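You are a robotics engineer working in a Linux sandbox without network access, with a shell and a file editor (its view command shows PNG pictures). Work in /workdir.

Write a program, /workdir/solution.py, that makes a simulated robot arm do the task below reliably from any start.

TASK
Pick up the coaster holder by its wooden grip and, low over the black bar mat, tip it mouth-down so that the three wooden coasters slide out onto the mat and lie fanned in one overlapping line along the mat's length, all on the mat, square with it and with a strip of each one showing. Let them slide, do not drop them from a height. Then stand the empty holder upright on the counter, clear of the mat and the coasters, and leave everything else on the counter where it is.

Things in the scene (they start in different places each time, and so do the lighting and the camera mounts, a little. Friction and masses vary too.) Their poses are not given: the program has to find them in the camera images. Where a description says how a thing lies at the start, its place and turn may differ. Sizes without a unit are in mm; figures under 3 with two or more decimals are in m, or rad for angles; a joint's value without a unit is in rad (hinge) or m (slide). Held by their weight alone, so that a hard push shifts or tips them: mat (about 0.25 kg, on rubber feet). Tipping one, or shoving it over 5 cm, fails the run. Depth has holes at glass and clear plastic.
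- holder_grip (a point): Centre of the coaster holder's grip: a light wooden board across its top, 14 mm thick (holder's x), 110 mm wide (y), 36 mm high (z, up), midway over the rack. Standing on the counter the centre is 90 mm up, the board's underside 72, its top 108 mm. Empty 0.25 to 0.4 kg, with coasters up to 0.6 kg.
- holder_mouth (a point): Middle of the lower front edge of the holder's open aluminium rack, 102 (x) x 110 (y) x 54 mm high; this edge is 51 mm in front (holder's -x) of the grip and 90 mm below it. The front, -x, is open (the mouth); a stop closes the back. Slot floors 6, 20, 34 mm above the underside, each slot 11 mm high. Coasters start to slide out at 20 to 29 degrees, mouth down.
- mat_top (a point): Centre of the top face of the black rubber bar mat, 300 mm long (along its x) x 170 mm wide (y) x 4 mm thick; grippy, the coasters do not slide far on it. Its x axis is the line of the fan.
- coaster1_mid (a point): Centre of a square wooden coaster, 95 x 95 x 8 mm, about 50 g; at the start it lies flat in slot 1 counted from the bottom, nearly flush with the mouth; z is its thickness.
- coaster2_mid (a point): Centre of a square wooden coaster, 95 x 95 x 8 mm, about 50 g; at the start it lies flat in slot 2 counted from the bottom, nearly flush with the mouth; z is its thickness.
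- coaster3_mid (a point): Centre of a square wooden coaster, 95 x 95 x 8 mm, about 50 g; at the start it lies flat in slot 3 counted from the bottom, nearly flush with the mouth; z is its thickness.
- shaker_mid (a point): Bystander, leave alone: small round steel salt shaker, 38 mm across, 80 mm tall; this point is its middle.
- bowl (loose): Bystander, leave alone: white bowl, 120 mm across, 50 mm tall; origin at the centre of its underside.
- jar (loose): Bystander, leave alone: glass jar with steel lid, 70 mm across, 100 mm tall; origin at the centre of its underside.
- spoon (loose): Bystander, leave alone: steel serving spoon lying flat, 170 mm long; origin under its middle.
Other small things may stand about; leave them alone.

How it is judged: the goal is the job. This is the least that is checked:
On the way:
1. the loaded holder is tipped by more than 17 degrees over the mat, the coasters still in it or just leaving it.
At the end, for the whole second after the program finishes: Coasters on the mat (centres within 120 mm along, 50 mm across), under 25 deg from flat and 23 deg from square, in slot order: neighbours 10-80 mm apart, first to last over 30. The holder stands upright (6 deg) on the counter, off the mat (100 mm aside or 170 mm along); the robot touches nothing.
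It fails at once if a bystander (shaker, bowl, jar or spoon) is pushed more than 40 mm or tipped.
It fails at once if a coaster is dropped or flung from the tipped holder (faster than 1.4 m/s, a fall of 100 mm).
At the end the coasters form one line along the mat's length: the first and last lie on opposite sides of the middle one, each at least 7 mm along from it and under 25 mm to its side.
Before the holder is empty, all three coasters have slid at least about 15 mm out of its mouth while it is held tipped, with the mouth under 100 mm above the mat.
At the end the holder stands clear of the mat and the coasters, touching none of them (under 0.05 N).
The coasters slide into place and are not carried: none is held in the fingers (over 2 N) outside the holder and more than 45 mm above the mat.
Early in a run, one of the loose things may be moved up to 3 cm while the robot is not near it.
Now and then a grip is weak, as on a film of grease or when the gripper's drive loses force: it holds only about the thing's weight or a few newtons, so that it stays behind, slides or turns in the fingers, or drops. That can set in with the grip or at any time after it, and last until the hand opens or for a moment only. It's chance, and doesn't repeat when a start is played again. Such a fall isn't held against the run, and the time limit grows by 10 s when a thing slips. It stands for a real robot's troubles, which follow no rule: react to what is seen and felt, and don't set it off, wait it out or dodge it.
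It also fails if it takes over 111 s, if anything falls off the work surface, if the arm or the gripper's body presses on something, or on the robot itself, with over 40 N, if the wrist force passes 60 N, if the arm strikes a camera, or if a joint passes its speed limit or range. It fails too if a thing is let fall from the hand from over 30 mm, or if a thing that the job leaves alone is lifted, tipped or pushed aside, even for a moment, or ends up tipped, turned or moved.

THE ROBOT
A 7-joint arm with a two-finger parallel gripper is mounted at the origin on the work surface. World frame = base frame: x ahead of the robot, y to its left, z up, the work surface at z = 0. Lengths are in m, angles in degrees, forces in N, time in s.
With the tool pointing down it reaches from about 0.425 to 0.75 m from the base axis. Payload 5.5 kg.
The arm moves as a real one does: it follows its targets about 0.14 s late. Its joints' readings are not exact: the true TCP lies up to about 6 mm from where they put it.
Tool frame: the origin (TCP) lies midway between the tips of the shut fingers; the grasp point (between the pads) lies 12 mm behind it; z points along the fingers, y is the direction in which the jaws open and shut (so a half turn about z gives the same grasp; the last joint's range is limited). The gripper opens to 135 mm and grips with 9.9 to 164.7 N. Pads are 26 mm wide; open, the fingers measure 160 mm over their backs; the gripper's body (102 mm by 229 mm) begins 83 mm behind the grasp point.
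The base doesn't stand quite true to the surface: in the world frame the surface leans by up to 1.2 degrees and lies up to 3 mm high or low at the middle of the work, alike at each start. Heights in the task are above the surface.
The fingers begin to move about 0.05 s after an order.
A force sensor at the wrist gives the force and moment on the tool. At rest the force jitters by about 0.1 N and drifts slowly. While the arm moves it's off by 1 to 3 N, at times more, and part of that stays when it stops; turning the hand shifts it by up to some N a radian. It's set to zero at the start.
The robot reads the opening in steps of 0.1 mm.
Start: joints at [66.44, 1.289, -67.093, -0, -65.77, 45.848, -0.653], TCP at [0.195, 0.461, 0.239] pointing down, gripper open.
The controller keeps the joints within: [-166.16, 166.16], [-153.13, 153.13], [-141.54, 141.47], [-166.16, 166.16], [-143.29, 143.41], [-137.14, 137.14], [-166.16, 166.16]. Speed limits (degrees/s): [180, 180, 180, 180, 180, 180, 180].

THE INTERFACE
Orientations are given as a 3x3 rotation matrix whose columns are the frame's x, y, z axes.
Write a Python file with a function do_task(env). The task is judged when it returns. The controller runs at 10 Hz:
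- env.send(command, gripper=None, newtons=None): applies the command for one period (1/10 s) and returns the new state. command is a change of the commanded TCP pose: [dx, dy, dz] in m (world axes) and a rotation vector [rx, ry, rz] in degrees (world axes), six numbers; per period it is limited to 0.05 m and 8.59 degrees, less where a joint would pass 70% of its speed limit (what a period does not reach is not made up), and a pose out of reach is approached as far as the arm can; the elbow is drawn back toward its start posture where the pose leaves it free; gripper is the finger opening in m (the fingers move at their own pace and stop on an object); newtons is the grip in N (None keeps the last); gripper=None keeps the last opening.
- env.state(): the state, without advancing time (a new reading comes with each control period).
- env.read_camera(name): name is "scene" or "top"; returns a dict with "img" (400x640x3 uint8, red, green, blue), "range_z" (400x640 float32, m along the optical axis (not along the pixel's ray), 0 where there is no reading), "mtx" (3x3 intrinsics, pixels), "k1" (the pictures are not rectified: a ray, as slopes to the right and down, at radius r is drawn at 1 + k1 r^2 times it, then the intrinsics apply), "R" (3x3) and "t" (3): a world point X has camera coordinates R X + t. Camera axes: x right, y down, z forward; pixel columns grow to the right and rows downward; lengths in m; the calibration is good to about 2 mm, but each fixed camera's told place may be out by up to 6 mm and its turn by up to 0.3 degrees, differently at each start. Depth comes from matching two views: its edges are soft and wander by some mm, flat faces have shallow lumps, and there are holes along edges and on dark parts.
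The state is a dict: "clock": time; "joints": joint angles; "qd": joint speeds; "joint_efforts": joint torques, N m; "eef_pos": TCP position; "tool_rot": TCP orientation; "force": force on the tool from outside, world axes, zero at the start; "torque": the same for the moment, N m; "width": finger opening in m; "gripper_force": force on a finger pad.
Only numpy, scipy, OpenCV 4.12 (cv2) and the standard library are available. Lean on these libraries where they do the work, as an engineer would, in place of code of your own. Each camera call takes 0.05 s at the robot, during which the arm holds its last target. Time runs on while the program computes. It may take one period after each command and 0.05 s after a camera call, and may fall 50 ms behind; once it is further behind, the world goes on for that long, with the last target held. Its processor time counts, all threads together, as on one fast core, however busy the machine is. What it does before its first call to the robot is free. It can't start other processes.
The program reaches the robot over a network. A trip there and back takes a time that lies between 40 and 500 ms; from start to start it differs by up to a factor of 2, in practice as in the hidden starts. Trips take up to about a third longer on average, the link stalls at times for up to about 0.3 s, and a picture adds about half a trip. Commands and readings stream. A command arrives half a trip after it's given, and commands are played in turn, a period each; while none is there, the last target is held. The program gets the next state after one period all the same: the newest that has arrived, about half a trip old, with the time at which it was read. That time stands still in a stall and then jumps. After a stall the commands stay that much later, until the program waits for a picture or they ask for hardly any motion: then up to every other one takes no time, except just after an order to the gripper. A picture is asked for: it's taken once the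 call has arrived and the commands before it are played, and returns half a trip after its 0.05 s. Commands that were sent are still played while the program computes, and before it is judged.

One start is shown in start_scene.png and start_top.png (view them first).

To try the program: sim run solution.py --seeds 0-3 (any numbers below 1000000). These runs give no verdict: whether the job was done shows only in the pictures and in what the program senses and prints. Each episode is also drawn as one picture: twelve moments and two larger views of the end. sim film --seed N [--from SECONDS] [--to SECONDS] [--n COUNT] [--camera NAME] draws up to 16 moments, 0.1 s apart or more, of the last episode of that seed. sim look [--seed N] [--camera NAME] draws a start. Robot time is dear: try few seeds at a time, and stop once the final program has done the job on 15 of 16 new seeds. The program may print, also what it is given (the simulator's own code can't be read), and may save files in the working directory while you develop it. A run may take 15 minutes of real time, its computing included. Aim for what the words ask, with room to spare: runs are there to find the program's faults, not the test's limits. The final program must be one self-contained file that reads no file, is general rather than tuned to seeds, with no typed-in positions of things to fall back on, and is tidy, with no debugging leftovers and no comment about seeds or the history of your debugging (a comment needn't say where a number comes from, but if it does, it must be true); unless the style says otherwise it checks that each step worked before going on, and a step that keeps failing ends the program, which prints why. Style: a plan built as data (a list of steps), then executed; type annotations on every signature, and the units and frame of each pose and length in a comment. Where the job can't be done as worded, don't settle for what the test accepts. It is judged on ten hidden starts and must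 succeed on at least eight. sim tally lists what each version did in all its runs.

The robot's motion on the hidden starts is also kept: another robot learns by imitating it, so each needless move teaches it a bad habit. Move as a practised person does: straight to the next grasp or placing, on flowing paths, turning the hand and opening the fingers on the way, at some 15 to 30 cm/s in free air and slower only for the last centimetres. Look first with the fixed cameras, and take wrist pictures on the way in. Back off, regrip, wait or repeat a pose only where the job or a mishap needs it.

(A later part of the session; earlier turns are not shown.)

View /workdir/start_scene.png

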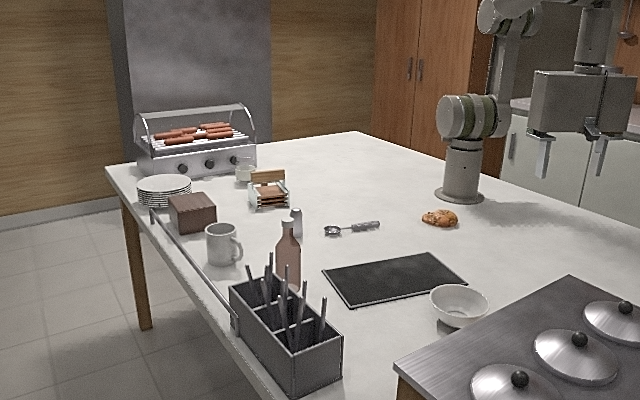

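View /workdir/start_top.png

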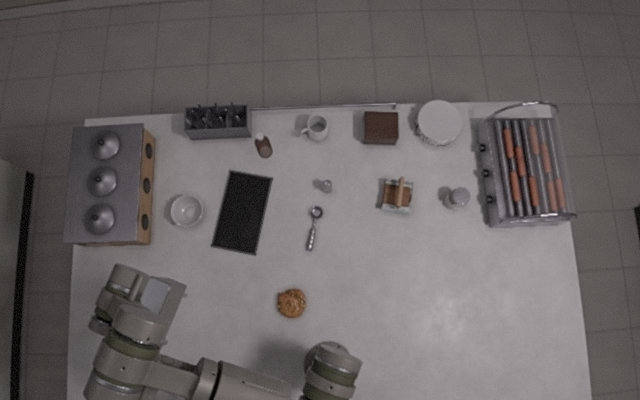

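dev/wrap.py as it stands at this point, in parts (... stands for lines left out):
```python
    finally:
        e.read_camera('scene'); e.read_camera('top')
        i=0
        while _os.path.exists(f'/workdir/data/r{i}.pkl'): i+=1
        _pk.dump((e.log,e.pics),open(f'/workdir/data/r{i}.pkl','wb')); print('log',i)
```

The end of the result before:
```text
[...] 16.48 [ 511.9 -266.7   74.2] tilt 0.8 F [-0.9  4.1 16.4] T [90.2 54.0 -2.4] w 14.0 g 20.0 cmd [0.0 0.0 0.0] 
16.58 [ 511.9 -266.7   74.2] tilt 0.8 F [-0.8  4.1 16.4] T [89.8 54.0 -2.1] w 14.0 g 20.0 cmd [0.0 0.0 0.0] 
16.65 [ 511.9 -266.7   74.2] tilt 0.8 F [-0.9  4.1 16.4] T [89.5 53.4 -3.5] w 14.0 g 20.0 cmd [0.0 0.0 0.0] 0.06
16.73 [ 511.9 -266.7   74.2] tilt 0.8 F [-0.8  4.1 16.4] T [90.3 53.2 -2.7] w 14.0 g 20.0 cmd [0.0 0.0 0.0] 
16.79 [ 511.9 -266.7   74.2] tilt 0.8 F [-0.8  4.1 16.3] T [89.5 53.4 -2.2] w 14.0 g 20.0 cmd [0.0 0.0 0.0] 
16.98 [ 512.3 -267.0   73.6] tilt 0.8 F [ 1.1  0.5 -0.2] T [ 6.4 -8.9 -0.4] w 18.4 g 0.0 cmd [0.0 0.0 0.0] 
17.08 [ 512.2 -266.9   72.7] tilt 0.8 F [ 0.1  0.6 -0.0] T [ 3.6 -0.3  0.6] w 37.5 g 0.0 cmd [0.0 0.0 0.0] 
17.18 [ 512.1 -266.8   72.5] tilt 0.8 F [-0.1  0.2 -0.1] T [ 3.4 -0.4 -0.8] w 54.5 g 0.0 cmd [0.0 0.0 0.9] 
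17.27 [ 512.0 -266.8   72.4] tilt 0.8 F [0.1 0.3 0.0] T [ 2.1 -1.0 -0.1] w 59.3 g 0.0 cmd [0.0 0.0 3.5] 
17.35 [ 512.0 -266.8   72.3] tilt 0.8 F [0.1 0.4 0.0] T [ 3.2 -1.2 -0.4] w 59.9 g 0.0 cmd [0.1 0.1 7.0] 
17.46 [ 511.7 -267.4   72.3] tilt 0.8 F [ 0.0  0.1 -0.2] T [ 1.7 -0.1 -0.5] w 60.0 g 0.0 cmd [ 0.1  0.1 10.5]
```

View /workdir/pics/part_1_2.png

```bash
cd /workdir; python3 -c "
import cv2,numpy as np
im=cv2.imread('pics/part_1_2.png');print(im.shape)
H,W=im.shape[0]//4,im.shape[1]//4
t=[cv2.resize(im[r*H:(r+1)*H,c*W:(c+1)*W][int(H*.42):int(H*.66),int(W*.44):int(W*.72)],(480,308),interpolation=4) for r in range(4) for c in range(4)]
cv2.imwrite('pics/z1.png',np.vstack([np.hstack(t[k:k+4]) for k in range(0,16,4)]))"
```

View /workdir/pics/z1.png

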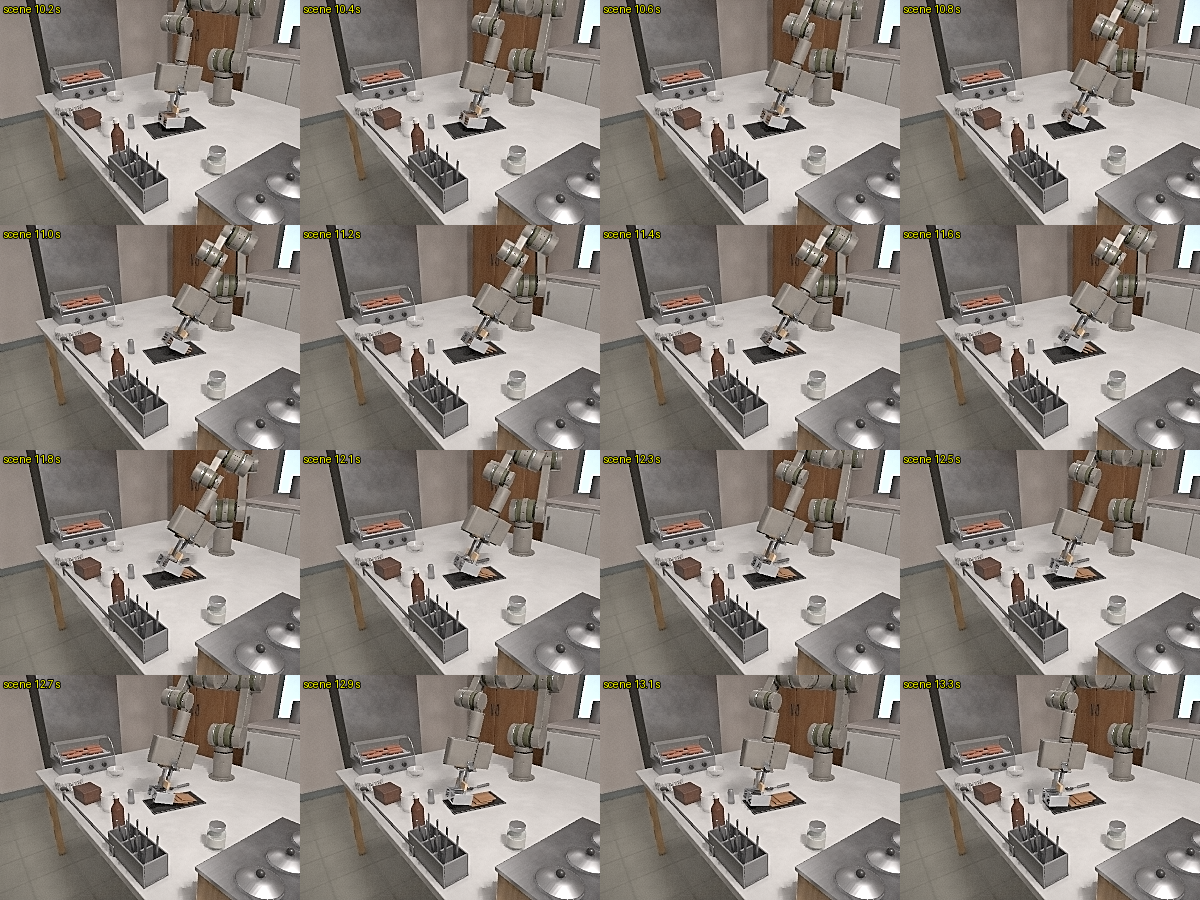

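```text
(900, 1200, 3)
```

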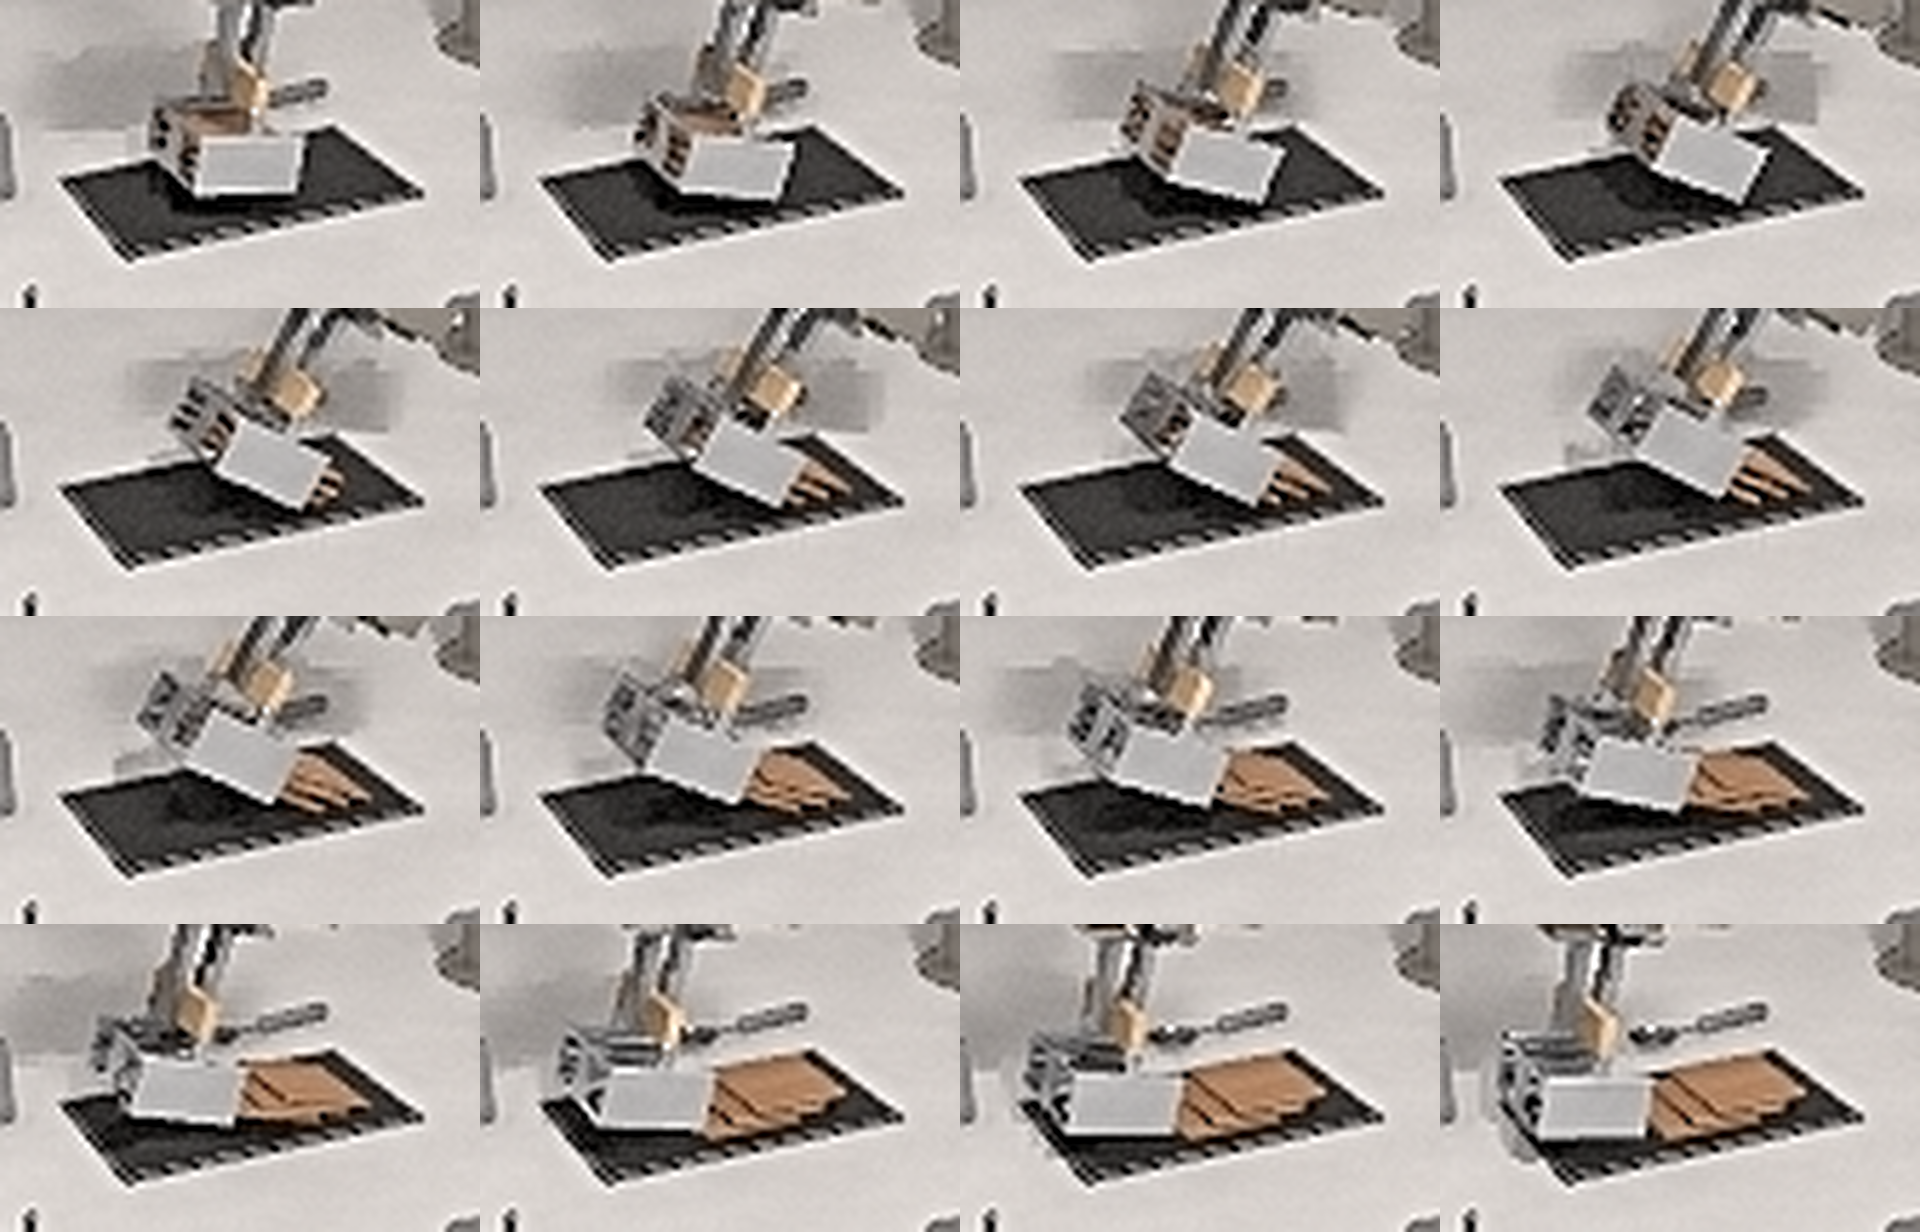

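```bash
cd /workdir; python3 - <<'E'
s=open('solution.py').read()
def rep(a,b,n=1):
    global s
    assert s.count(a)>=1,a
    s=s.replace(a,b)
def between(a,b,new):
    global s
    i=s.index(a); j=s.index(b,i) if b else len(s); s=s[:i]+new+s[j:]
rep("from collections import Counter\n","from collections import Counter, deque\n")
between("GRIP = 20.0","FREE_SPEED","""GRIP = 18.0                 # N: firm, yet the board slides in the pads before the wrist is overloaded
LIGHT_GRIP = 12.0           # N, for standing the holder down
""")
rep("BLEND_TIME = 0.5            # s over which a path's corners are rounded\n","BLEND = np.array([2, 3, 4, 3, 2]) / 14      # running mean over periods that rounds a path's corners\n")
rep("BUMP_FORCE, TOUCH_FORCE = 25.0, 5.0         # N at the wrist\n","""BUMP_FORCE, TOUCH_FORCE = 25.0, 4.0         # N at the wrist
SLIP_SAG, SLIP_ROLL = 0.009, 7 * DEG        # m, rad: a holder this far out of its hold has slipped
""")
rep("(0.115, 10 * DEG))\n","(0.122, 9 * DEG))\nFAN_LEAD = 0.010            # m by which the middle of the fan ends up ahead of the mouth\n")
rep("MOUTH = np","MOUTH = np")
# sightings
rep('''def spot_holder(view: View, guess: Array, loaded: bool) -> Array:
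    """The guessed pose moved, at its height, to where the holder's wood shows within 5 cm."""''','''def spot_holder(view: View, guess: Array, loaded: bool, doubt: float) -> Array:
    """The guessed pose moved, at its height and by up to doubt (m), to where the wood shows."""''')
rep("window(view, guess, 0.06)","window(view, guess, 0.01 + doubt)")
between("    pose: Array     # with the mouth","def turned_round",'''    pose: Array     # at the guessed height, with the mouth on the guessed side
    ranged: Array   # the same, but at the height that the depth gives
    votes: float    # for the mouth being on the guessed side (+) or on the other (-)


''')
rep("loaded: bool, in_hand: bool = False) -> Sighting:","loaded: bool, doubt: float,\n                 in_hand: bool = False) -> Sighting:")
rep('"""Find the holder near a guessed pose, and','"""Find the holder within doubt (m) of a guessed pose, and')
rep("spot_holder(view, guess, loaded)","spot_holder(view, guess, loaded, doubt)")
rep("Sighting(pose, ranged[2], ranged,","Sighting(pose, ranged,")
rep('''    on_mat = (abs''','''    # Glass leaves holes in the depth: take it to stand on all of the counter that they hide.
    holes = cv2.morphologyEx((~view.valid & ~arm).astype(np.uint8), cv2.MORPH_OPEN, np.ones((6, 6)))
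    rays = view.rays[holes > 0] @ view.R
    points = np.vstack([points, view.eye - rays * view.eye[2] / rays[:, 2:] + [0, 0, GLASS_HEIGHT]])
    on_mat = (abs''')
rep("MAT_TOP = 0.004 ","GLASS_HEIGHT = 0.10                         # assumed for what shows no depth\nMAT_TOP = 0.004 ")
between("def measure_fan","# ------",'''def fan_fault(view: View, mat: Array) -> str | None:
    """What is wrong with the coasters on the mat in a view from above, or None if nothing is."""
    cell = 0.002  # m
    places = grid(np.arange(-0.19, 0.19, cell), np.arange(-0.12, 0.12, cell))   # m, mat frame
    xy = mat[:2] + places @ rotation(mat)[:2, :2].T
    wood = (view.sample(view.warmth, xy, 0.02) > 0.07).astype(np.uint8)
    blobs, _ = ndimage.label(cv2.morphologyEx(wood, cv2.MORPH_OPEN, np.ones((7, 7))))
    middle = (abs(places) < [0.09, 0.04]).all(-1)
    if not blobs[middle].any():
        shade = view.sample(view.brightness, xy, MAT_TOP)[middle] / view.counter_brightness
        return BARE_MAT if np.mean(shade < 0.7) > 0.95 else "the coasters are not to be seen"
    fan = places[blobs == 1 + np.argmax(np.bincount(blobs[middle])[1:])]
    length, width = np.ptp(fan, axis=0)
    if (abs(fan).max(0) > MAT_SIZE / 2 + 0.005).any():
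        return "a coaster hangs over the mat's edge"
    if length < COASTER + 0.03 or width > COASTER + 0.035:
        return f"the coasters cover {length * 1000:.0f} x {width * 1000:.0f} mm: not a straight fan"
    return None


''')
rep("MAX_FAILURES = 3            # of one step\n",'MAX_FAILURES = 3            # of one step\nBARE_MAT = "no coaster came out"\n')
between("def timed_path","def travel",'''def timed_path(start: Array, legs: list[Leg]) -> list[Array]:
    """Hand poses, one a period, along the legs from the start pose."""
    poses, times = [start], [0.0]
    for leg in legs:
        change = leg.hand - poses[-1]
        times.append(times[-1] + max(np.linalg.norm(change[:3]) / leg.speed,
                                     np.linalg.norm(change[3:]) / leg.rate, leg.at_least, 1e-3))
        poses.append(leg.hand)
    ticks = np.linspace(0, times[-1], int(np.ceil(times[-1] / PERIOD)) + 1)[1:]
    return list(np.column_stack([np.interp(ticks, times, values) for values in np.transpose(poses)]))


''')
between("def tipped","def clearance",'''def tipped(site: Array, back: float, up: float, tilt: float) -> Array:
    """Holder pose, tipped mouth-down by tilt (rad), with its mouth back and up (m) from a site.

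    A site is a level pose on a surface, with the holder's yaw.
    """
    pose = np.array([*site[:2] + back * heading(site[3]), site[2] + up, site[3], -tilt, 0.0])
    pose[:3] -= rotation(pose) @ MOUTH
    return pose


def mouth_site(holder: Array, z: float) -> Array:
    """The site at the height z (m, counter frame) under the mouth of a holder pose."""
    return upright(holder[:3] + rotation(holder) @ MOUTH, z, holder[3])


def pour_legs(site: Array, hold: Hold, hand_yaw: float, drawn: float = 0.0) -> list[Leg]:
    """Legs that tip the holder at a site and draw it off the fan, but for the first `drawn` (m)."""
    # Each: mouth back (m), mouth up (m), tilt (rad), speed (m/s), least time (s).
    marks = [(0.0, MOUTH_GAP, tilt, NEAR_SPEED, 0.0) for tilt in np.linspace(14 * DEG, POUR_TILT, 3)]
    marks.append((0.0, MOUTH_GAP, POUR_TILT, NEAR_SPEED, SLIDE_TIME))
    front = MOUTH_GAP / np.tan(POUR_TILT) + FIRST_FLOOR / np.sin(POUR_TILT)
    for out, tilt in DRAW_OFF:
        marks.append((out * np.cos(tilt) + FIRST_FLOOR * np.sin(tilt) - front,
                      out * np.sin(tilt) - FIRST_FLOOR * np.cos(tilt), tilt, DRAW_SPEED, 0.0))
    return [Leg(hold.hand(tipped(site, back, up, tilt), hand_yaw), speed, TIP_RATE, time)
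            for back, up, tilt, speed, time in marks if back >= drawn]


''')
rep("SLIDE_TIME = 0.5 ","DRAW_SPEED = 0.08           # m/s\nSLIDE_TIME = 0.5 ")
rep("shift: float        # m along the mat's x from its centre to the mouth","shift: float        # m along the mat's x from its centre to the middle of the fan")
between("    def place(self, mat","def choose_pour",'''    def site(self, mat: Array) -> Array:
        """The site of the mouth for a mat pose."""
        yaw = mat[3] + self.turn
        return upright(mat[:2] + self.shift * heading(mat[3]) + FAN_LEAD * heading(yaw), mat[2], yaw)


''')
rep("(0.0, -0.022, 0.022, -0.045, 0.045)","(0.0, -0.02, 0.02, -0.04, 0.04)")
rep("pour_legs(*option.place(mat), hold,","pour_legs(option.site(mat), hold,")
between("class Arm:",None,'''class Arm:
    """Streams hand poses to the robot and watches the grip and the wrist force meanwhile."""

    def __init__(self, env: Any, plane: Plane) -> None:
        self.env, self.plane = env, plane
        self.rest = self.state["joints"] * DEG      # rad
        self.hand = self.measured()                 # the pose last commanded
        self.course = deque([self.hand] * len(BLEND), len(BLEND))   # latest poses before rounding
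        self.lifts = deque([0.0], 15)               # N, latest upward forces on the tool
        self.order: tuple[float | None, float | None] = (None, None)    # m, N: for the next command

    @property
    def state(self) -> dict[str, Any]:
        """The newest reading."""
        return self.env.state()

    def measured(self) -> Array:
        """The hand pose last read."""
        state = self.state
        joints = state["joints"] * DEG
        return make_pose((state["eef_pos"] - self.plane.origin) @ self.plane.axes,
                         self.plane.axes.T @ state["tool_rot"] @ TOOL_IN_HAND.T,
                         joints[0] + np.pi / 2 - joints[6])

    def fingers(self, opening: float, newtons: float = GRIP) -> None:
        """Order a finger opening (m) and a grip (N) with the next command."""
        self.order = (opening, newtons)

    def step(self, toward: Array) -> None:
        """Extend the course by a hand pose and command the rounded course for one period."""
        self.course.append(toward)
        hand = BLEND @ self.course
        (position, axes), (goal, goal_axes) = self.plane.tool(self.hand), self.plane.tool(hand)
        turn = Rotation.from_matrix(goal_axes @ axes.T).as_rotvec(degrees=True)
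        self.lifts.append(self.env.send([*(goal - position), *turn], *self.order)["force"][2])
        self.hand, self.order = hand, (None, None)

    def follow(self, legs: list[Leg], *watches: Callable[[], None], flow_on: bool = False,
               until: Callable[[], bool] = lambda: False) -> None:
        """Move along the legs, calling the watches each period; stop short once until() holds.

        With flow_on the hand is left moving, for the next legs to blend into these.
        """
        path = timed_path(self.course[-1], legs)
        for pose in path if flow_on else path + path[-1:] * (len(BLEND) - 1):
            self.step(pose)
            if until():
                self.halt()
                return
            for watch in watches:
                watch()

    def halt(self) -> None:
        """Drop what is left of the course."""
        self.course.extend([self.hand] * len(BLEND))

    def wait(self, done: Callable[[], bool], timeout: float) -> bool:
        """Hold still until done() holds, or for the timeout (s); return whether it does."""
        for _ in range(round(timeout / PERIOD)):
            if done():
                return True
            self.step(self.course[-1])
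        return done()

    def arrived(self) -> bool:
        """Whether the hand is at rest at its commanded pose."""
        return np.linalg.norm((self.measured() - self.hand)[:3]) < 0.004 and abs(self.state["qd"]).max() < 0.6

    def has_board(self) -> bool:
        """Whether the fingers are on the board."""
        return -0.004 < self.state["width"] - BOARD_THICKNESS < 0.015

    def grips_firmly(self) -> bool:
        """Whether the fingers lie flat on the board and press it."""
        state = self.state
        return abs(state["width"] - BOARD_THICKNESS) < 0.003 and state["gripper_force"] > GRIP / 2

    def watch_force(self) -> None:
        """Raise a Mishap if the hand is pressing on something."""
        if np.linalg.norm(self.state["force"]) > BUMP_FORCE:
            raise Mishap("the hand met something")

    def watch_board(self) -> None:
        """Raise a Mishap if the holder has left the fingers."""
        if not self.has_board():
            raise Mishap("the holder slipped out of the fingers")

    def watch_grip(self) -> None:
        """Raise a Mishap unless the grip is firm."""
        if not self.grips_firmly():
            raise Mishap("the grip gave way")


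# ---------------------------------------------------------------------------- the job

class Job:
    """What is known of the scene, and the actions that the plan is made of."""

    arm: Arm
    holder: Array       # pose where it was last seen standing, or last known in the hand
    home: Array         # pose where it was first picked up
    mat: Array          # pose of the mat's top
    obstacles: Array    # m, counter frame
    scene_bias: Array   # pose as the scene camera sees it, less the estimate from both cameras
    votes: float        # for the mouth being on the side that `holder` and `hold` say
    hold: Hold
    grasp_yaw: float    # rad, of the hand, counter frame
    pour: Pour
    hanging: float      # N, upward force on the tool with the holder hanging free

    def __init__(self, env: Any) -> None:
        self.env = env
        self.counter_fits: dict[str, Array] = {}
        self.site: Array | None = None      # where the tipping began, once it has
        self.loaded = True                  # the coasters are not all out yet
        self.parked = False                 # the empty holder stands clear of the mat
        self.fault: str | None = None       # what is wrong with the finished fan

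    def look(self, camera: str) -> View:
        """Take a picture."""
        view = View(self.env.read_camera(camera), self.counter_fits.get(camera))
        self.counter_fits[camera] = view.counter_fit
        return view

    def plan_pour(self, hand_yaw: float, hold: Hold) -> Pour | None:
        """The best pour for a hold, from this hand yaw (rad)."""
        return choose_pour(hand_yaw, hold, self.mat, self.obstacles, self.arm.plane, self.arm.rest)

    def mat_gap(self, holder: Array) -> float:
        """Distance (m) from the mat's outline to the middle of a holder pose; 0 over the mat."""
        local = ((holder[:3] - self.mat[:3]) @ rotation(self.mat))[:2]
        return float(np.linalg.norm(np.maximum(abs(local) - MAT_SIZE / 2, 0)))

    def mouth_is_opposite(self, votes: float) -> bool:
        """Weigh in new votes; return whether the mouth is on the other side after all."""
        total = self.votes + votes
        self.votes = abs(total) / 2
        return total < 0

    def turn_hold_round(self) -> None:
        """Exchange mouth and back in the hold."""
        self.hold = Hold(self.hold.origin, self.hold.axes * [-1, -1, 1])

    def track_holder(self) -> None:
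        """Note where the holder is while the fingers have it."""
        if self.arm.has_board():
            self.holder = self.hold.holder(self.arm.measured())

    def touches(self) -> bool:
        """Whether something bears the holder."""
        return self.arm.state["force"][2] > self.hanging + TOUCH_FORCE

    def lower(self, holder: Array) -> None:
        """Bring the holder down from above to a standing pose, or until it touches."""
        arm = self.arm
        goal = self.hold.hand(holder, arm.hand[3])
        self.hanging = float(np.median(arm.lifts))
        arm.fingers(0.0, LIGHT_GRIP)
        arm.follow([Leg(raised(goal, 0.008), NEAR_SPEED, TIP_RATE), Leg(raised(goal, -0.001), FINE_SPEED)],
                   self.track_holder, arm.watch_board,
                   until=lambda: self.touches() and arm.lifts[-1] > self.hanging + 2 * TOUCH_FORCE)

    def survey(self) -> None:
        """Find the counter, the mat, the holder and everything else with both cameras."""
        top, scene = self.look("top"), self.look("scene")
        self.arm = Arm(self.env, Plane.of((top.counter_fit + scene.counter_fit) / 2))
        mat = fit_mat(top, find_mat(top))
        if mat is None:
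            raise Mishap("the mat's outline is not clear")
        above = sight_holder(top, find_holder(top), True, 0.015)
        self.obstacles = find_obstacles(top, above.pose, mat)
        try:
            aside = sight_holder(scene, above.pose, True, 0.04)
        except Mishap:      # hidden from that side
            aside = Sighting(above.pose, above.ranged, 0.0)
        self.scene_bias = np.pad(aside.pose[:2] - above.pose[:2], (0, 4)) / 2
        if np.linalg.norm(self.scene_bias) > 0.012:
            raise Mishap("the cameras disagree on where the holder is")
        self.mat = mat + self.scene_bias
        holder, votes = (above.pose + aside.pose) / 2, aside.votes + above.votes / 2
        self.holder = self.home = holder if votes > 0 else turned_round(holder)
        self.votes = abs(votes)

    def approach(self) -> None:
        """Fly to above the grip, with the hand turned the way that suits the pour."""
        arm, options = self.arm, []
        neutral = np.arctan2(self.holder[1], self.holder[0]) + np.pi / 2   # hand yaw at joint 7 = 0
        for yaw in nearest_angle(self.holder[3], neutral, np.pi) + np.array([0, -np.pi, np.pi]):
            if abs(yaw - neutral) > JOINT_HIGH[6] - 8 * DEG:
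                continue
            turning = 0.5 * abs(yaw - arm.hand[3])
            if self.site is not None:
                options.append((turning, yaw))
            elif (pour := self.plan_pour(yaw, Hold.nominal(yaw, self.holder[3]))) is not None:
                options.append((turning + pour.cost, yaw))
        if not options:
            raise Hopeless("there is no room or reach to tip the holder over the mat")
        self.grasp_yaw = min(options)[1]
        hover = upright(self.holder, self.holder[2] + HOVER_HEIGHT, self.grasp_yaw)
        arm.fingers(OPENING)
        arm.follow(travel(arm.hand, hover, self.obstacles, 0.0, 0.0), arm.watch_force)

    def aim(self) -> None:
        """Look again from close by, since the holder may have been moved."""
        seen = sight_holder(self.look("scene"), self.holder + self.scene_bias, True, 0.05)
        self.holder = self.home = seen.pose - self.scene_bias
        if self.mouth_is_opposite(seen.votes):
            self.holder = turned_round(self.holder)

    def grasp(self) -> None:
        """Come down astride the board and shut the fingers on it."""
        arm = self.arm
        yaw = nearest_angle(self.holder[3], self.grasp_yaw, np.pi)
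        self.hold = Hold.nominal(yaw, self.holder[3])
        goal = self.hold.hand(self.holder, yaw)
        arm.follow([Leg(raised(goal, 0.05), NEAR_SPEED), Leg(goal, NEAR_SPEED)], arm.watch_force,
                   flow_on=True)
        arm.wait(lambda: False, 2 * PERIOD)
        arm.fingers(0.0)
        if not arm.wait(arm.grips_firmly, 2.0):
            raise Mishap("the fingers did not get a firm hold of the board")

    def carry(self) -> None:
        """Lift the holder and bring it, turning, to just above the mat."""
        arm = self.arm
        pour = self.plan_pour(arm.hand[3], self.hold)
        if pour is None:
            raise Mishap("the holder cannot be tipped in this hold")
        self.pour = pour
        goal = self.hold.hand(tipped(pour.site(self.mat), 0.0, CHECK_HEIGHT, 0.0), pour.hand_yaw)
        arm.fingers(0.0)
        arm.follow(travel(arm.hand, goal, self.obstacles, GRASP_HEIGHT, GRASP_HEIGHT + 0.05),
                   self.track_holder, arm.watch_board, arm.watch_force)

    def inspect(self) -> None:
        """See how the holder hangs in the fingers, and where the mat lies under it."""
        view = self.look("scene")
        self.arm.watch_grip()
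        self.track_holder()
        expected = self.holder + self.scene_bias
        seen = sight_holder(view, expected, True, 0.035, in_hand=True)
        error = seen.ranged - expected
        mat = fit_mat(view, upright(self.mat + self.scene_bias, MAT_TOP, self.mat[3]))
        if error[2] < -SLIP_SAG or abs(error[5]) > SLIP_ROLL:
            raise Mishap("the holder has slid in the fingers")
        # Place the mat by how it lies to the holder, so that camera and arm errors cancel.
        if mat is not None:
            self.mat = mat - self.scene_bias - np.pad(error[:2], (0, 4))
        self.mat[2] = MAT_TOP - min(error[2], 0.005)
        if self.mouth_is_opposite(seen.votes):
            self.turn_hold_round()
            self.carry()

    def tip(self) -> None:
        """Tip the coasters out and draw the rack off them; after a mishap, go on from where it is."""
        arm, drawn = self.arm, 0.0
        if self.site is None:
            self.site = self.pour.site(self.mat)
        else:
            drawn = (mouth_site(self.holder, 0.0) - self.site)[:2] @ heading(self.site[3]) - 0.012
        arm.follow(pour_legs(self.site, self.hold, arm.hand[3], drawn),
                   self.track_holder, arm.watch_grip, arm.watch_force, flow_on=True)
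        self.loaded = False

    def bring_back(self) -> None:
        """Carry the holder to where it came from and lower it onto the counter."""
        arm = self.arm
        start = arm.course[-1]
        yaw = self.hold.holder(start)[3]
        unturned = self.hold.hand(upright(self.home, 0.0, yaw), start[3])
        crowded = np.linalg.norm(self.obstacles[:, :2] - self.home[:2], axis=1).min(initial=1.0) < 0.16
        if crowded or self.mat_gap(self.home) < 0.11 or not reachable(unturned[None], arm.plane, arm.rest):
            neutral = np.arctan2(self.home[1], self.home[0]) + np.pi / 2
            hand_yaw = nearest_angle(self.home[3], np.clip(start[3], neutral - 1, neutral + 1), np.pi)
            yaw += hand_yaw - start[3]
            goal = self.hold.hand(upright(self.home, 0.0, yaw), hand_yaw)
        else:
            goal = unturned
        legs = travel(start, raised(goal, 0.04), self.obstacles, GRASP_HEIGHT, GRASP_HEIGHT + 0.065)
        arm.follow(legs, self.track_holder, arm.watch_board, arm.watch_force, flow_on=True)
        self.lower(self.hold.holder(goal))

    def check_fan(self) -> None:
        """Look at the coasters. If none came out, the holder was tipped toward its back."""
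        view = self.look("top")
        mat = fit_mat(view, upright(self.mat, MAT_TOP, self.mat[3]))
        self.fault = fan_fault(view, self.mat if mat is None else mat)
        if self.fault == BARE_MAT:
            self.turn_hold_round()
            self.site, self.loaded, self.parked, self.votes = None, True, False, 500.0
            raise Mishap(self.fault)

    def settle(self) -> None:
        """Feel that the holder is borne, edging down until it is."""
        arm = self.arm
        for _ in range(4):
            arm.wait(lambda: self.touches() or arm.arrived(), 1.5)
            arm.watch_board()
            if self.touches():
                return
            arm.follow([Leg(raised(arm.hand, -0.0025), FINE_SPEED)], until=self.touches)
        # A weak grip slides down the board without passing on any force.
        if arm.measured()[2] > GRASP_HEIGHT + MAT_TOP:
            raise Mishap("the holder did not come to rest")

    def release(self) -> None:
        """Open the fingers and rise clear of the board."""
        arm = self.arm
        arm.fingers(OPENING)
        arm.wait(lambda: False, 2 * PERIOD)
        arm.follow([Leg(raised(arm.hand, max(0.01, HOVER_HEIGHT + MAT_TOP - arm.hand[2])), NEAR_SPEED)])
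        if not arm.wait(lambda: arm.state["width"] > OPENING - 0.01, 1.5):
            raise Mishap("the fingers did not open")

    def put_down(self) -> None:
        """After a mishap, stand the holder down if the fingers still have it."""
        arm = self.arm
        arm.wait(arm.arrived, 0.8)
        if not arm.has_board():
            return
        held = self.hold.holder(arm.hand)
        if self.mat_gap(held) == 0:
            self.lower(tipped(mouth_site(held, self.mat[2]), 0.0, 0.0, 0.0))
        elif held[2] > 0.01:
            self.bring_back()
        else:
            return
        self.settle()

    def relocate(self) -> None:
        """After a mishap, find where the holder stands; from above if it is hidden from the side."""
        def sight(view: View) -> Sighting:
            guess = find_holder(view)
            guess[3] = nearest_angle(guess[3], self.holder[3], np.pi)
            return sight_holder(view, guess, self.site is None, 0.025)

        arm = self.arm
        try:
            seen, bias = sight(self.look("scene")), self.scene_bias
        except Mishap:
            azimuth = np.arctan2(self.holder[1], self.holder[0])
            swing = -np.copysign(45 * DEG, azimuth)
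            aside = upright(0.5 * heading(azimuth + swing), 0.22, arm.hand[3] + swing)
            arm.follow(travel(arm.hand, aside, self.obstacles, 0.0, 0.0), arm.watch_force)
            seen, bias = sight(self.look("top")), -self.scene_bias
        self.holder = seen.ranged - bias
        self.holder[2] = np.clip(self.holder[2], 0.0, 0.015)
        if self.site is None and self.mouth_is_opposite(seen.votes):
            self.holder = turned_round(self.holder)
        nearest = np.linalg.norm(self.obstacles[:, :2] - self.holder[:2], axis=1).min(initial=1.0)
        self.parked = not self.loaded and (
            np.linalg.norm(self.holder[:2] - self.home[:2]) < 0.02
            or self.holder[2] < 0.003 and nearest > 0.14 and self.mat_gap(self.holder) > RACK_RADIUS + 0.02)


# ---------------------------------------------------------------------------- the plan

@dataclass(frozen=True)
class Step:
    """One action of the plan."""
    action: Callable[[Job], None]
    instead: tuple[str, ...]        # the steps to take in its place when it fails
    unless_parked: bool = False     # pointless once the empty holder stands clear


REFIND = ("release", "relocate", "approach")
REGRASP = ("put down", *REFIND, "grasp")
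STEPS = {
    "survey": Step(Job.survey, ("survey",)),
    "approach": Step(Job.approach, REFIND, True),
    "aim": Step(Job.aim, ("relocate", "approach")),
    "grasp": Step(Job.grasp, (*REFIND, "grasp"), True),
    "carry": Step(Job.carry, (*REGRASP, "carry")),
    "inspect": Step(Job.inspect, (*REGRASP, "carry", "inspect")),
    "tip": Step(Job.tip, (*REGRASP, "tip")),
    "bring back": Step(Job.bring_back, (*REGRASP, "bring back"), True),
    "check fan": Step(Job.check_fan, ("carry", "inspect", "tip", "bring back", "check fan")),
    "settle": Step(Job.settle, (*REGRASP, "bring back", "settle"), True),
    "release": Step(Job.release, ("release",)),
    "put down": Step(Job.put_down, ("put down",)),
    "relocate": Step(Job.relocate, ("relocate",)),
}
PLAN = ["survey", "approach", "aim", "grasp", "carry", "inspect", "tip", "bring back", "check fan",
        "settle", "release"]


def do_task(env: Any) -> None:
    """Run the plan, putting a failed step's remedy in its place."""
    job, ahead, failures = Job(env), list(PLAN), Counter()
    while ahead:
        name = ahead.pop(0)
        step = STEPS[name]
        if step.unless_parked and job.parked:
            continue
        try:
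            step.action(job)
        except Hopeless as reason:
            print(f"Giving up at '{name}': {reason}.")
            return
        except Mishap as mishap:
            failures[name] += 1
            if failures[name] >= MAX_FAILURES:
                print(f"Giving up: '{name}' failed {MAX_FAILURES} times, last because {mishap}.")
                return
            print(f"'{name}' failed: {mishap}. Recovering.")
            if name != "survey":
                job.arm.halt()
            ahead[:0] = step.instead
    print(f"Finished, but {job.fault}." if job.fault else "Done: the fan is laid and the holder stands.")
''')
rep("CHECK_HEIGHT = 0.035        # m, counter frame z of the rack for","CHECK_HEIGHT = 0.032        # m from the rack down to the mat for")
open('solution.py','w').write(s)
E
cat > dev/wrap.py <<'E'

# ---- dev logging wrapper (appended to a copy of solution.py)
import pickle as _pk, os as _os
np.set_printoptions(precision=1,suppress=True,linewidth=200)
_do=do_task; _U=np.array([1e3,1e3,1e3,57.3,57.3,57.3]); _T=[]; _J=[]
class _Env:
    def __init__(s,e): s.e=e; s.log=[]; s.pics=[]; s.hook=None; s.step=None; s.n=0
    def state(s): return s.e.state()
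    def send(s,c,g=None,n=None):
        s.n+=1
        if _HOOK: c,g,n=_HOOK(s,c,g,n)
        st=s.e.send(c,g,n); s.log.append((st,np.array(c),g)); return st
    def read_camera(s,n):
        p=s.e.read_camera(n); s.pics.append((n,len(s.log),p)); return p
_HOOK=None
def _wrap(name,st):
    def f(job):
        _J[:]=[job]; job.env.step=name; job.env.n=0
        try: st.action(job)
        finally: _T.append('%s %.1f'%(name,job.env.state()['clock']))
    return Step(f,st.instead,st.unless_parked)
for _k in STEPS: STEPS[_k]=_wrap(_k,STEPS[_k])
_sh=sight_holder
def sight_holder(view,guess,loaded,doubt,in_hand=False):
    r=_sh(view,guess,loaded,doubt,in_hand)
    if _J[0].env.step!='survey': print(' ',_J[0].env.step,((r.ranged if in_hand else r.pose)-guess)*_U,'z %.1f votes %.0f prior %.0f'%(r.ranged[2]*1e3,r.votes,_J[0].votes))
    return r
def do_task(env):
    e=_Env(env)
    try: _do(e)
    finally:
        e.read_camera('scene'); e.read_camera('top')
        i=0
        while True:
            try: f=open(f'/workdir/data/r{i}.pkl','xb'); break
            except FileExistsError: i+=1
        _pk.dump((e.log,e.pics),f); f.close(); print('log',i,'|',', '.join(_T))
        j=_J[0]; print(' pour',getattr(j,'pour',None),j.mat*_U)
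E
cat > dev/fan.py <<'E'
import sys,pickle; sys.path.insert(0,'/workdir')
from solution import *
tiles=[]
for i in sys.argv[1:]:
    L,P=pickle.load(open(f'/workdir/data/r{i}.pkl','rb')); t0=View(P[0][2]); top=View(P[-1][2],t0.counter_fit); sc=View(P[-2][2])
    m0=fit_mat(t0,find_mat(t0)); m=fit_mat(top,m0); m=m0 if m is None else m
    pl=grid(np.arange(-.17,.17,.001),np.arange(-.11,.11,.001)); xy=m[:2]+pl@rotation(m)[:2,:2].T
    w=cv2.morphologyEx((top.sample(top.warmth,xy,.017)>.07).astype(np.uint8),cv2.MORPH_OPEN,np.ones((15,15))); b,n=ndimage.label(w)
    if n:
        f=pl[b==1+np.argmax(np.bincount(b.ravel())[1:])]*1e3; ang=(cv2.minAreaRect(f.astype(np.float32))[2]+45)%90-45
        print(i,'centre',((f.max(0)+f.min(0))/2).round(),'size',np.ptp(f,axis=0).round(),'ang %.1f'%ang,'mat moved',((m-m0)[:2]*1e3).round(),fan_fault(top,m))
    a=top.sample(top.image,xy,.01)[::-1,::-1,::-1]; u,v=sc.project(m[:3]).astype(int)
    b=cv2.resize(sc.image[v-45:v+40,u-70:u+70,::-1],(420,255),interpolation=4); b=np.vstack([b,np.zeros((85,420,3),np.uint8)]); cv2.putText(b,i,(5,300),0,1,(255,255,255),2)
    tiles.append(np.hstack([np.clip(a*1.4,0,255).astype(np.uint8),b]))
while len(tiles)%3: tiles.append(tiles[0]*0)
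cv2.imwrite('/workdir/pics/fan.png',np.vstack([np.hstack(tiles[k:k+3]) for k in range(0,len(tiles),3)]))
E
cat > dev/t3.py <<'E'
import sys; sys.path.insert(0,'/workdir')
from common import load
from solution import *
import solution as S, time
np.set_printoptions(precision=0,suppress=True,linewidth=220)
class Env:
    def __init__(s,g): s.g=g
    def state(s): return s.g['s']
    def read_camera(s,n): return s.g[n][0]
    def send(s,*a): return s.g['s']
U=np.array([1e3,1e3,1e3,57.3,57.3,57.3]); tiles=[]
for i in range(34):
    g=load(i); j=Job(Env(g)); j.survey()
    j.arm.follow=lambda *a,**k:None; j.approach(); h=Hold.nominal(j.grasp_yaw,j.holder[3])
    p=j.plan_pour(j.grasp_yaw,h); top=j.look('top'); H=np.array([l.hand for l in pour_legs(p.site(j.mat),h,p.hand_yaw)])
    g0=h.hand(j.holder,j.grasp_yaw); T=travel(g0,h.hand(tipped(p.site(j.mat),0,.032,0),p.hand_yaw),j.obstacles,.076,.126); T=np.array([l.hand for l in T])
    print(i,(j.holder*U)[[0,1,3]],'v %.0f'%j.votes,'mat',(j.mat*U)[[0,1,3]],'pour',p.shift,round(p.turn),'turn %.0f room %.0f grasp room %.0f'%((p.hand_yaw-j.grasp_yaw)/DEG,clearance(H,j.obstacles)*1e3,clearance(g0[None],j.obstacles)*1e3),'carry h %.0f'%(T[:,2].max()*1e3-76),reachable(T,j.arm.plane,j.arm.rest),reachable(g0[None],j.arm.plane,j.arm.rest))
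    im=top.image[...,::-1].copy()
    for P,(u,v) in zip(j.obstacles,top.project(j.obstacles*[1,1,0]).astype(int)): cv2.circle(im,(u,v),0,(0,int(min(255,P[2]*1500)),255),-1)
    for u,v in top.project(np.vstack([T,H])[:,:3]*[1,1,0]).astype(int): cv2.circle(im,(u,v),1,(0,255,0),-1)
    tiles.append(im[80:360,80:560])
cv2.imwrite('/workdir/pics/z1.png',np.vstack([np.hstack(tiles[k:k+4]) for k in (18,22,26,30)]))
E
OMP_NUM_THREADS=1 python3 dev/t3.py; python3 dev/fan.py 0
```

View /workdir/pics/z1.png

```text
0 [ 577. -252. -139.] v 377 mat [612. 142. -16.] pour -0.04 3 turn -58 room 32 grasp room 94 carry h 109 True True
1 [530. 142.  37.] v 778 mat [ 616. -135.   15.] pour -0.04 0 turn -22 room 21 grasp room 77 carry h 112 True True
2 [ 511. -268.   -4.] v 171 mat [477.  81. -14.] pour -0.04 0 turn -10 room 43 grasp room 18 carry h 50 True True
3 [503. 118.   7.] v 528 mat [ 546. -145.    3.] pour 0.0 0 turn -4 room 50 grasp room 85 carry h 50 True True
4 [ 572. -224.  -38.] v 0 mat [690. 124. -15.] pour 0.0 0 turn 23 room 67 grasp room 107 carry h 117 True True
5 [640. 146.  29.] v 896 mat [ 575. -256.   -7.] pour -0.04 0 turn -36 room 37 grasp room 63 carry h 112 True True
6 [ 604. -193.  122.] v 174 mat [623. 237.  -4.] pour -0.04 0 turn -126 room 54 grasp room 124 carry h 118 True True
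7 [ 507. -257.  -49.] v 122 mat [573. 154.   9.] pour -0.04 0 turn 59 room 42 grasp room 89 carry h 115 True True
8 [577. 189. -18.] v 239 mat [465. -68.  -9.] pour 0.02 0 turn 9 room 80 grasp room 51 carry h 114 True True
9 [681. 207.  70.] v 924 mat [ 619. -141.    9.] pour -0.04 0 turn -61 room 24 grasp room 18 carry h 130 True True
10 [ 602. -254.  -59.] v 245 mat [708.  89. -13.] pour -0.02 0 turn 46 room 50 grasp room 15 carry h 107 True True
11 [666. 258. -48.] v 175 mat [ 613. -207.  -11.] pour -0.04 0 turn 37 room 25 grasp room 37 carry h 115 True True
12 [617. 304.  -9.] v 530 mat [ 635. -284.   -8.] pour -0.04 0 turn 1 room 44 grasp room 14 carry h 115 True True
13 [ 471. -288.   84.] v 310 mat [549. 124. -16.] pour 0.0 3 turn 80 room 80 grasp room 8 carry h 109 True True
14 [566. 200.  45.] v 548 mat [ 633. -285.   13.] pour -0.04 0 turn -32 room 14 grasp room 130 carry h 111 True True
15 [ 496. -341.  -79.] v 316 mat [579. 221.  -4.] pour 0.0 0 turn 75 room 45 grasp room 14 carry h 138 True True
16 [ 656. -126.  -14.] v 112 mat [521. 185. -16.] pour 0.0 0 turn -2 room 68 grasp room 12 carry h 111 True True
17 [505. 138. -89.] v 358 mat [ 580. -232.   -5.] pour -0.04 3 turn -97 room 101 grasp room 101 carry h 54 True True
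18 [624. 234. 125.] v 80 mat [ 600. -197.  -14.] pour -0.04 0 turn -139 room 30 grasp room 20 carry h 111 True True
19 [ 520.  364. -164.] v 523 mat [ 577. -264.  -15.] pour -0.04 0 turn 149 room 50 grasp room 15 carry h 110 True True
20 [523. 265. 110.] v 198 mat [ 576. -210.    1.] pour -0.04 3 turn 71 room 113 grasp room 71 carry h 55 True True
21 [ 495. -206.  105.] v 262 mat [623. 266. -14.] pour -0.02 0 turn -119 room 13 grasp room 14 carry h 115 True True
22 [567. 179. -77.] v 377 mat [ 496. -216.    5.] pour 0.0 0 turn 82 room 81 grasp room 110 carry h 112 True True
23 [ 502. -130.  -29.] v 71 mat [528. 341. -14.] pour 0.0 0 turn 15 room 59 grasp room 112 carry h 73 True True
24 [610. 153.  70.] v 827 mat [ 543. -118.    0.] pour 0.0 0 turn -70 room 61 grasp room 55 carry h 115 True True
25 [ 455. -298. -140.] v 289 mat [581. 100.  -4.] pour -0.02 3 turn -44 room 77 grasp room 129 carry h 60 True True
26 [ 607. -126.  165.] v 150 mat [516. 306.   7.] pour -0.02 3 turn 22 room 70 grasp room 69 carry h 108 True True
27 [551. 186. 178.] v 413 mat [ 642. -132.   -6.] pour 0.0 0 turn -183 room 49 grasp room 115 carry h 111 True True
28 [ 551. -109.  105.] v 271 mat [537. 175. -16.] pour 0.0 3 turn 59 room 70 grasp room 55 carry h 109 True True
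29 [ 503. -261. -149.] v 398 mat [450. 170.  -8.] pour 0.0 3 turn -39 room 114 grasp room 96 carry h 50 True True
30 [ 614. -221.   77.] v 339 mat [553. 171.   4.] pour -0.02 0 turn -74 room 45 grasp room 117 carry h 114 True True
31 [508. 197. 103.] v 385 mat [ 565. -105.   -6.] pour 0.0 3 turn 71 room 64 grasp room 14 carry h 64 True True
32 [661. 273. 108.] v 315 mat [ 602. -273.   -1.] pour -0.04 0 turn -109 room 27 grasp room 76 carry h 114 True True
33 [627. 213.  27.] v 702 mat [ 558. -141.   -8.] pour -0.04 0 turn -35 room 50 grasp room 105 carry h 113 True True
0 centre [-31.  13.] size [161. 116.] ang 0.0 mat moved [16. 10.] None
```

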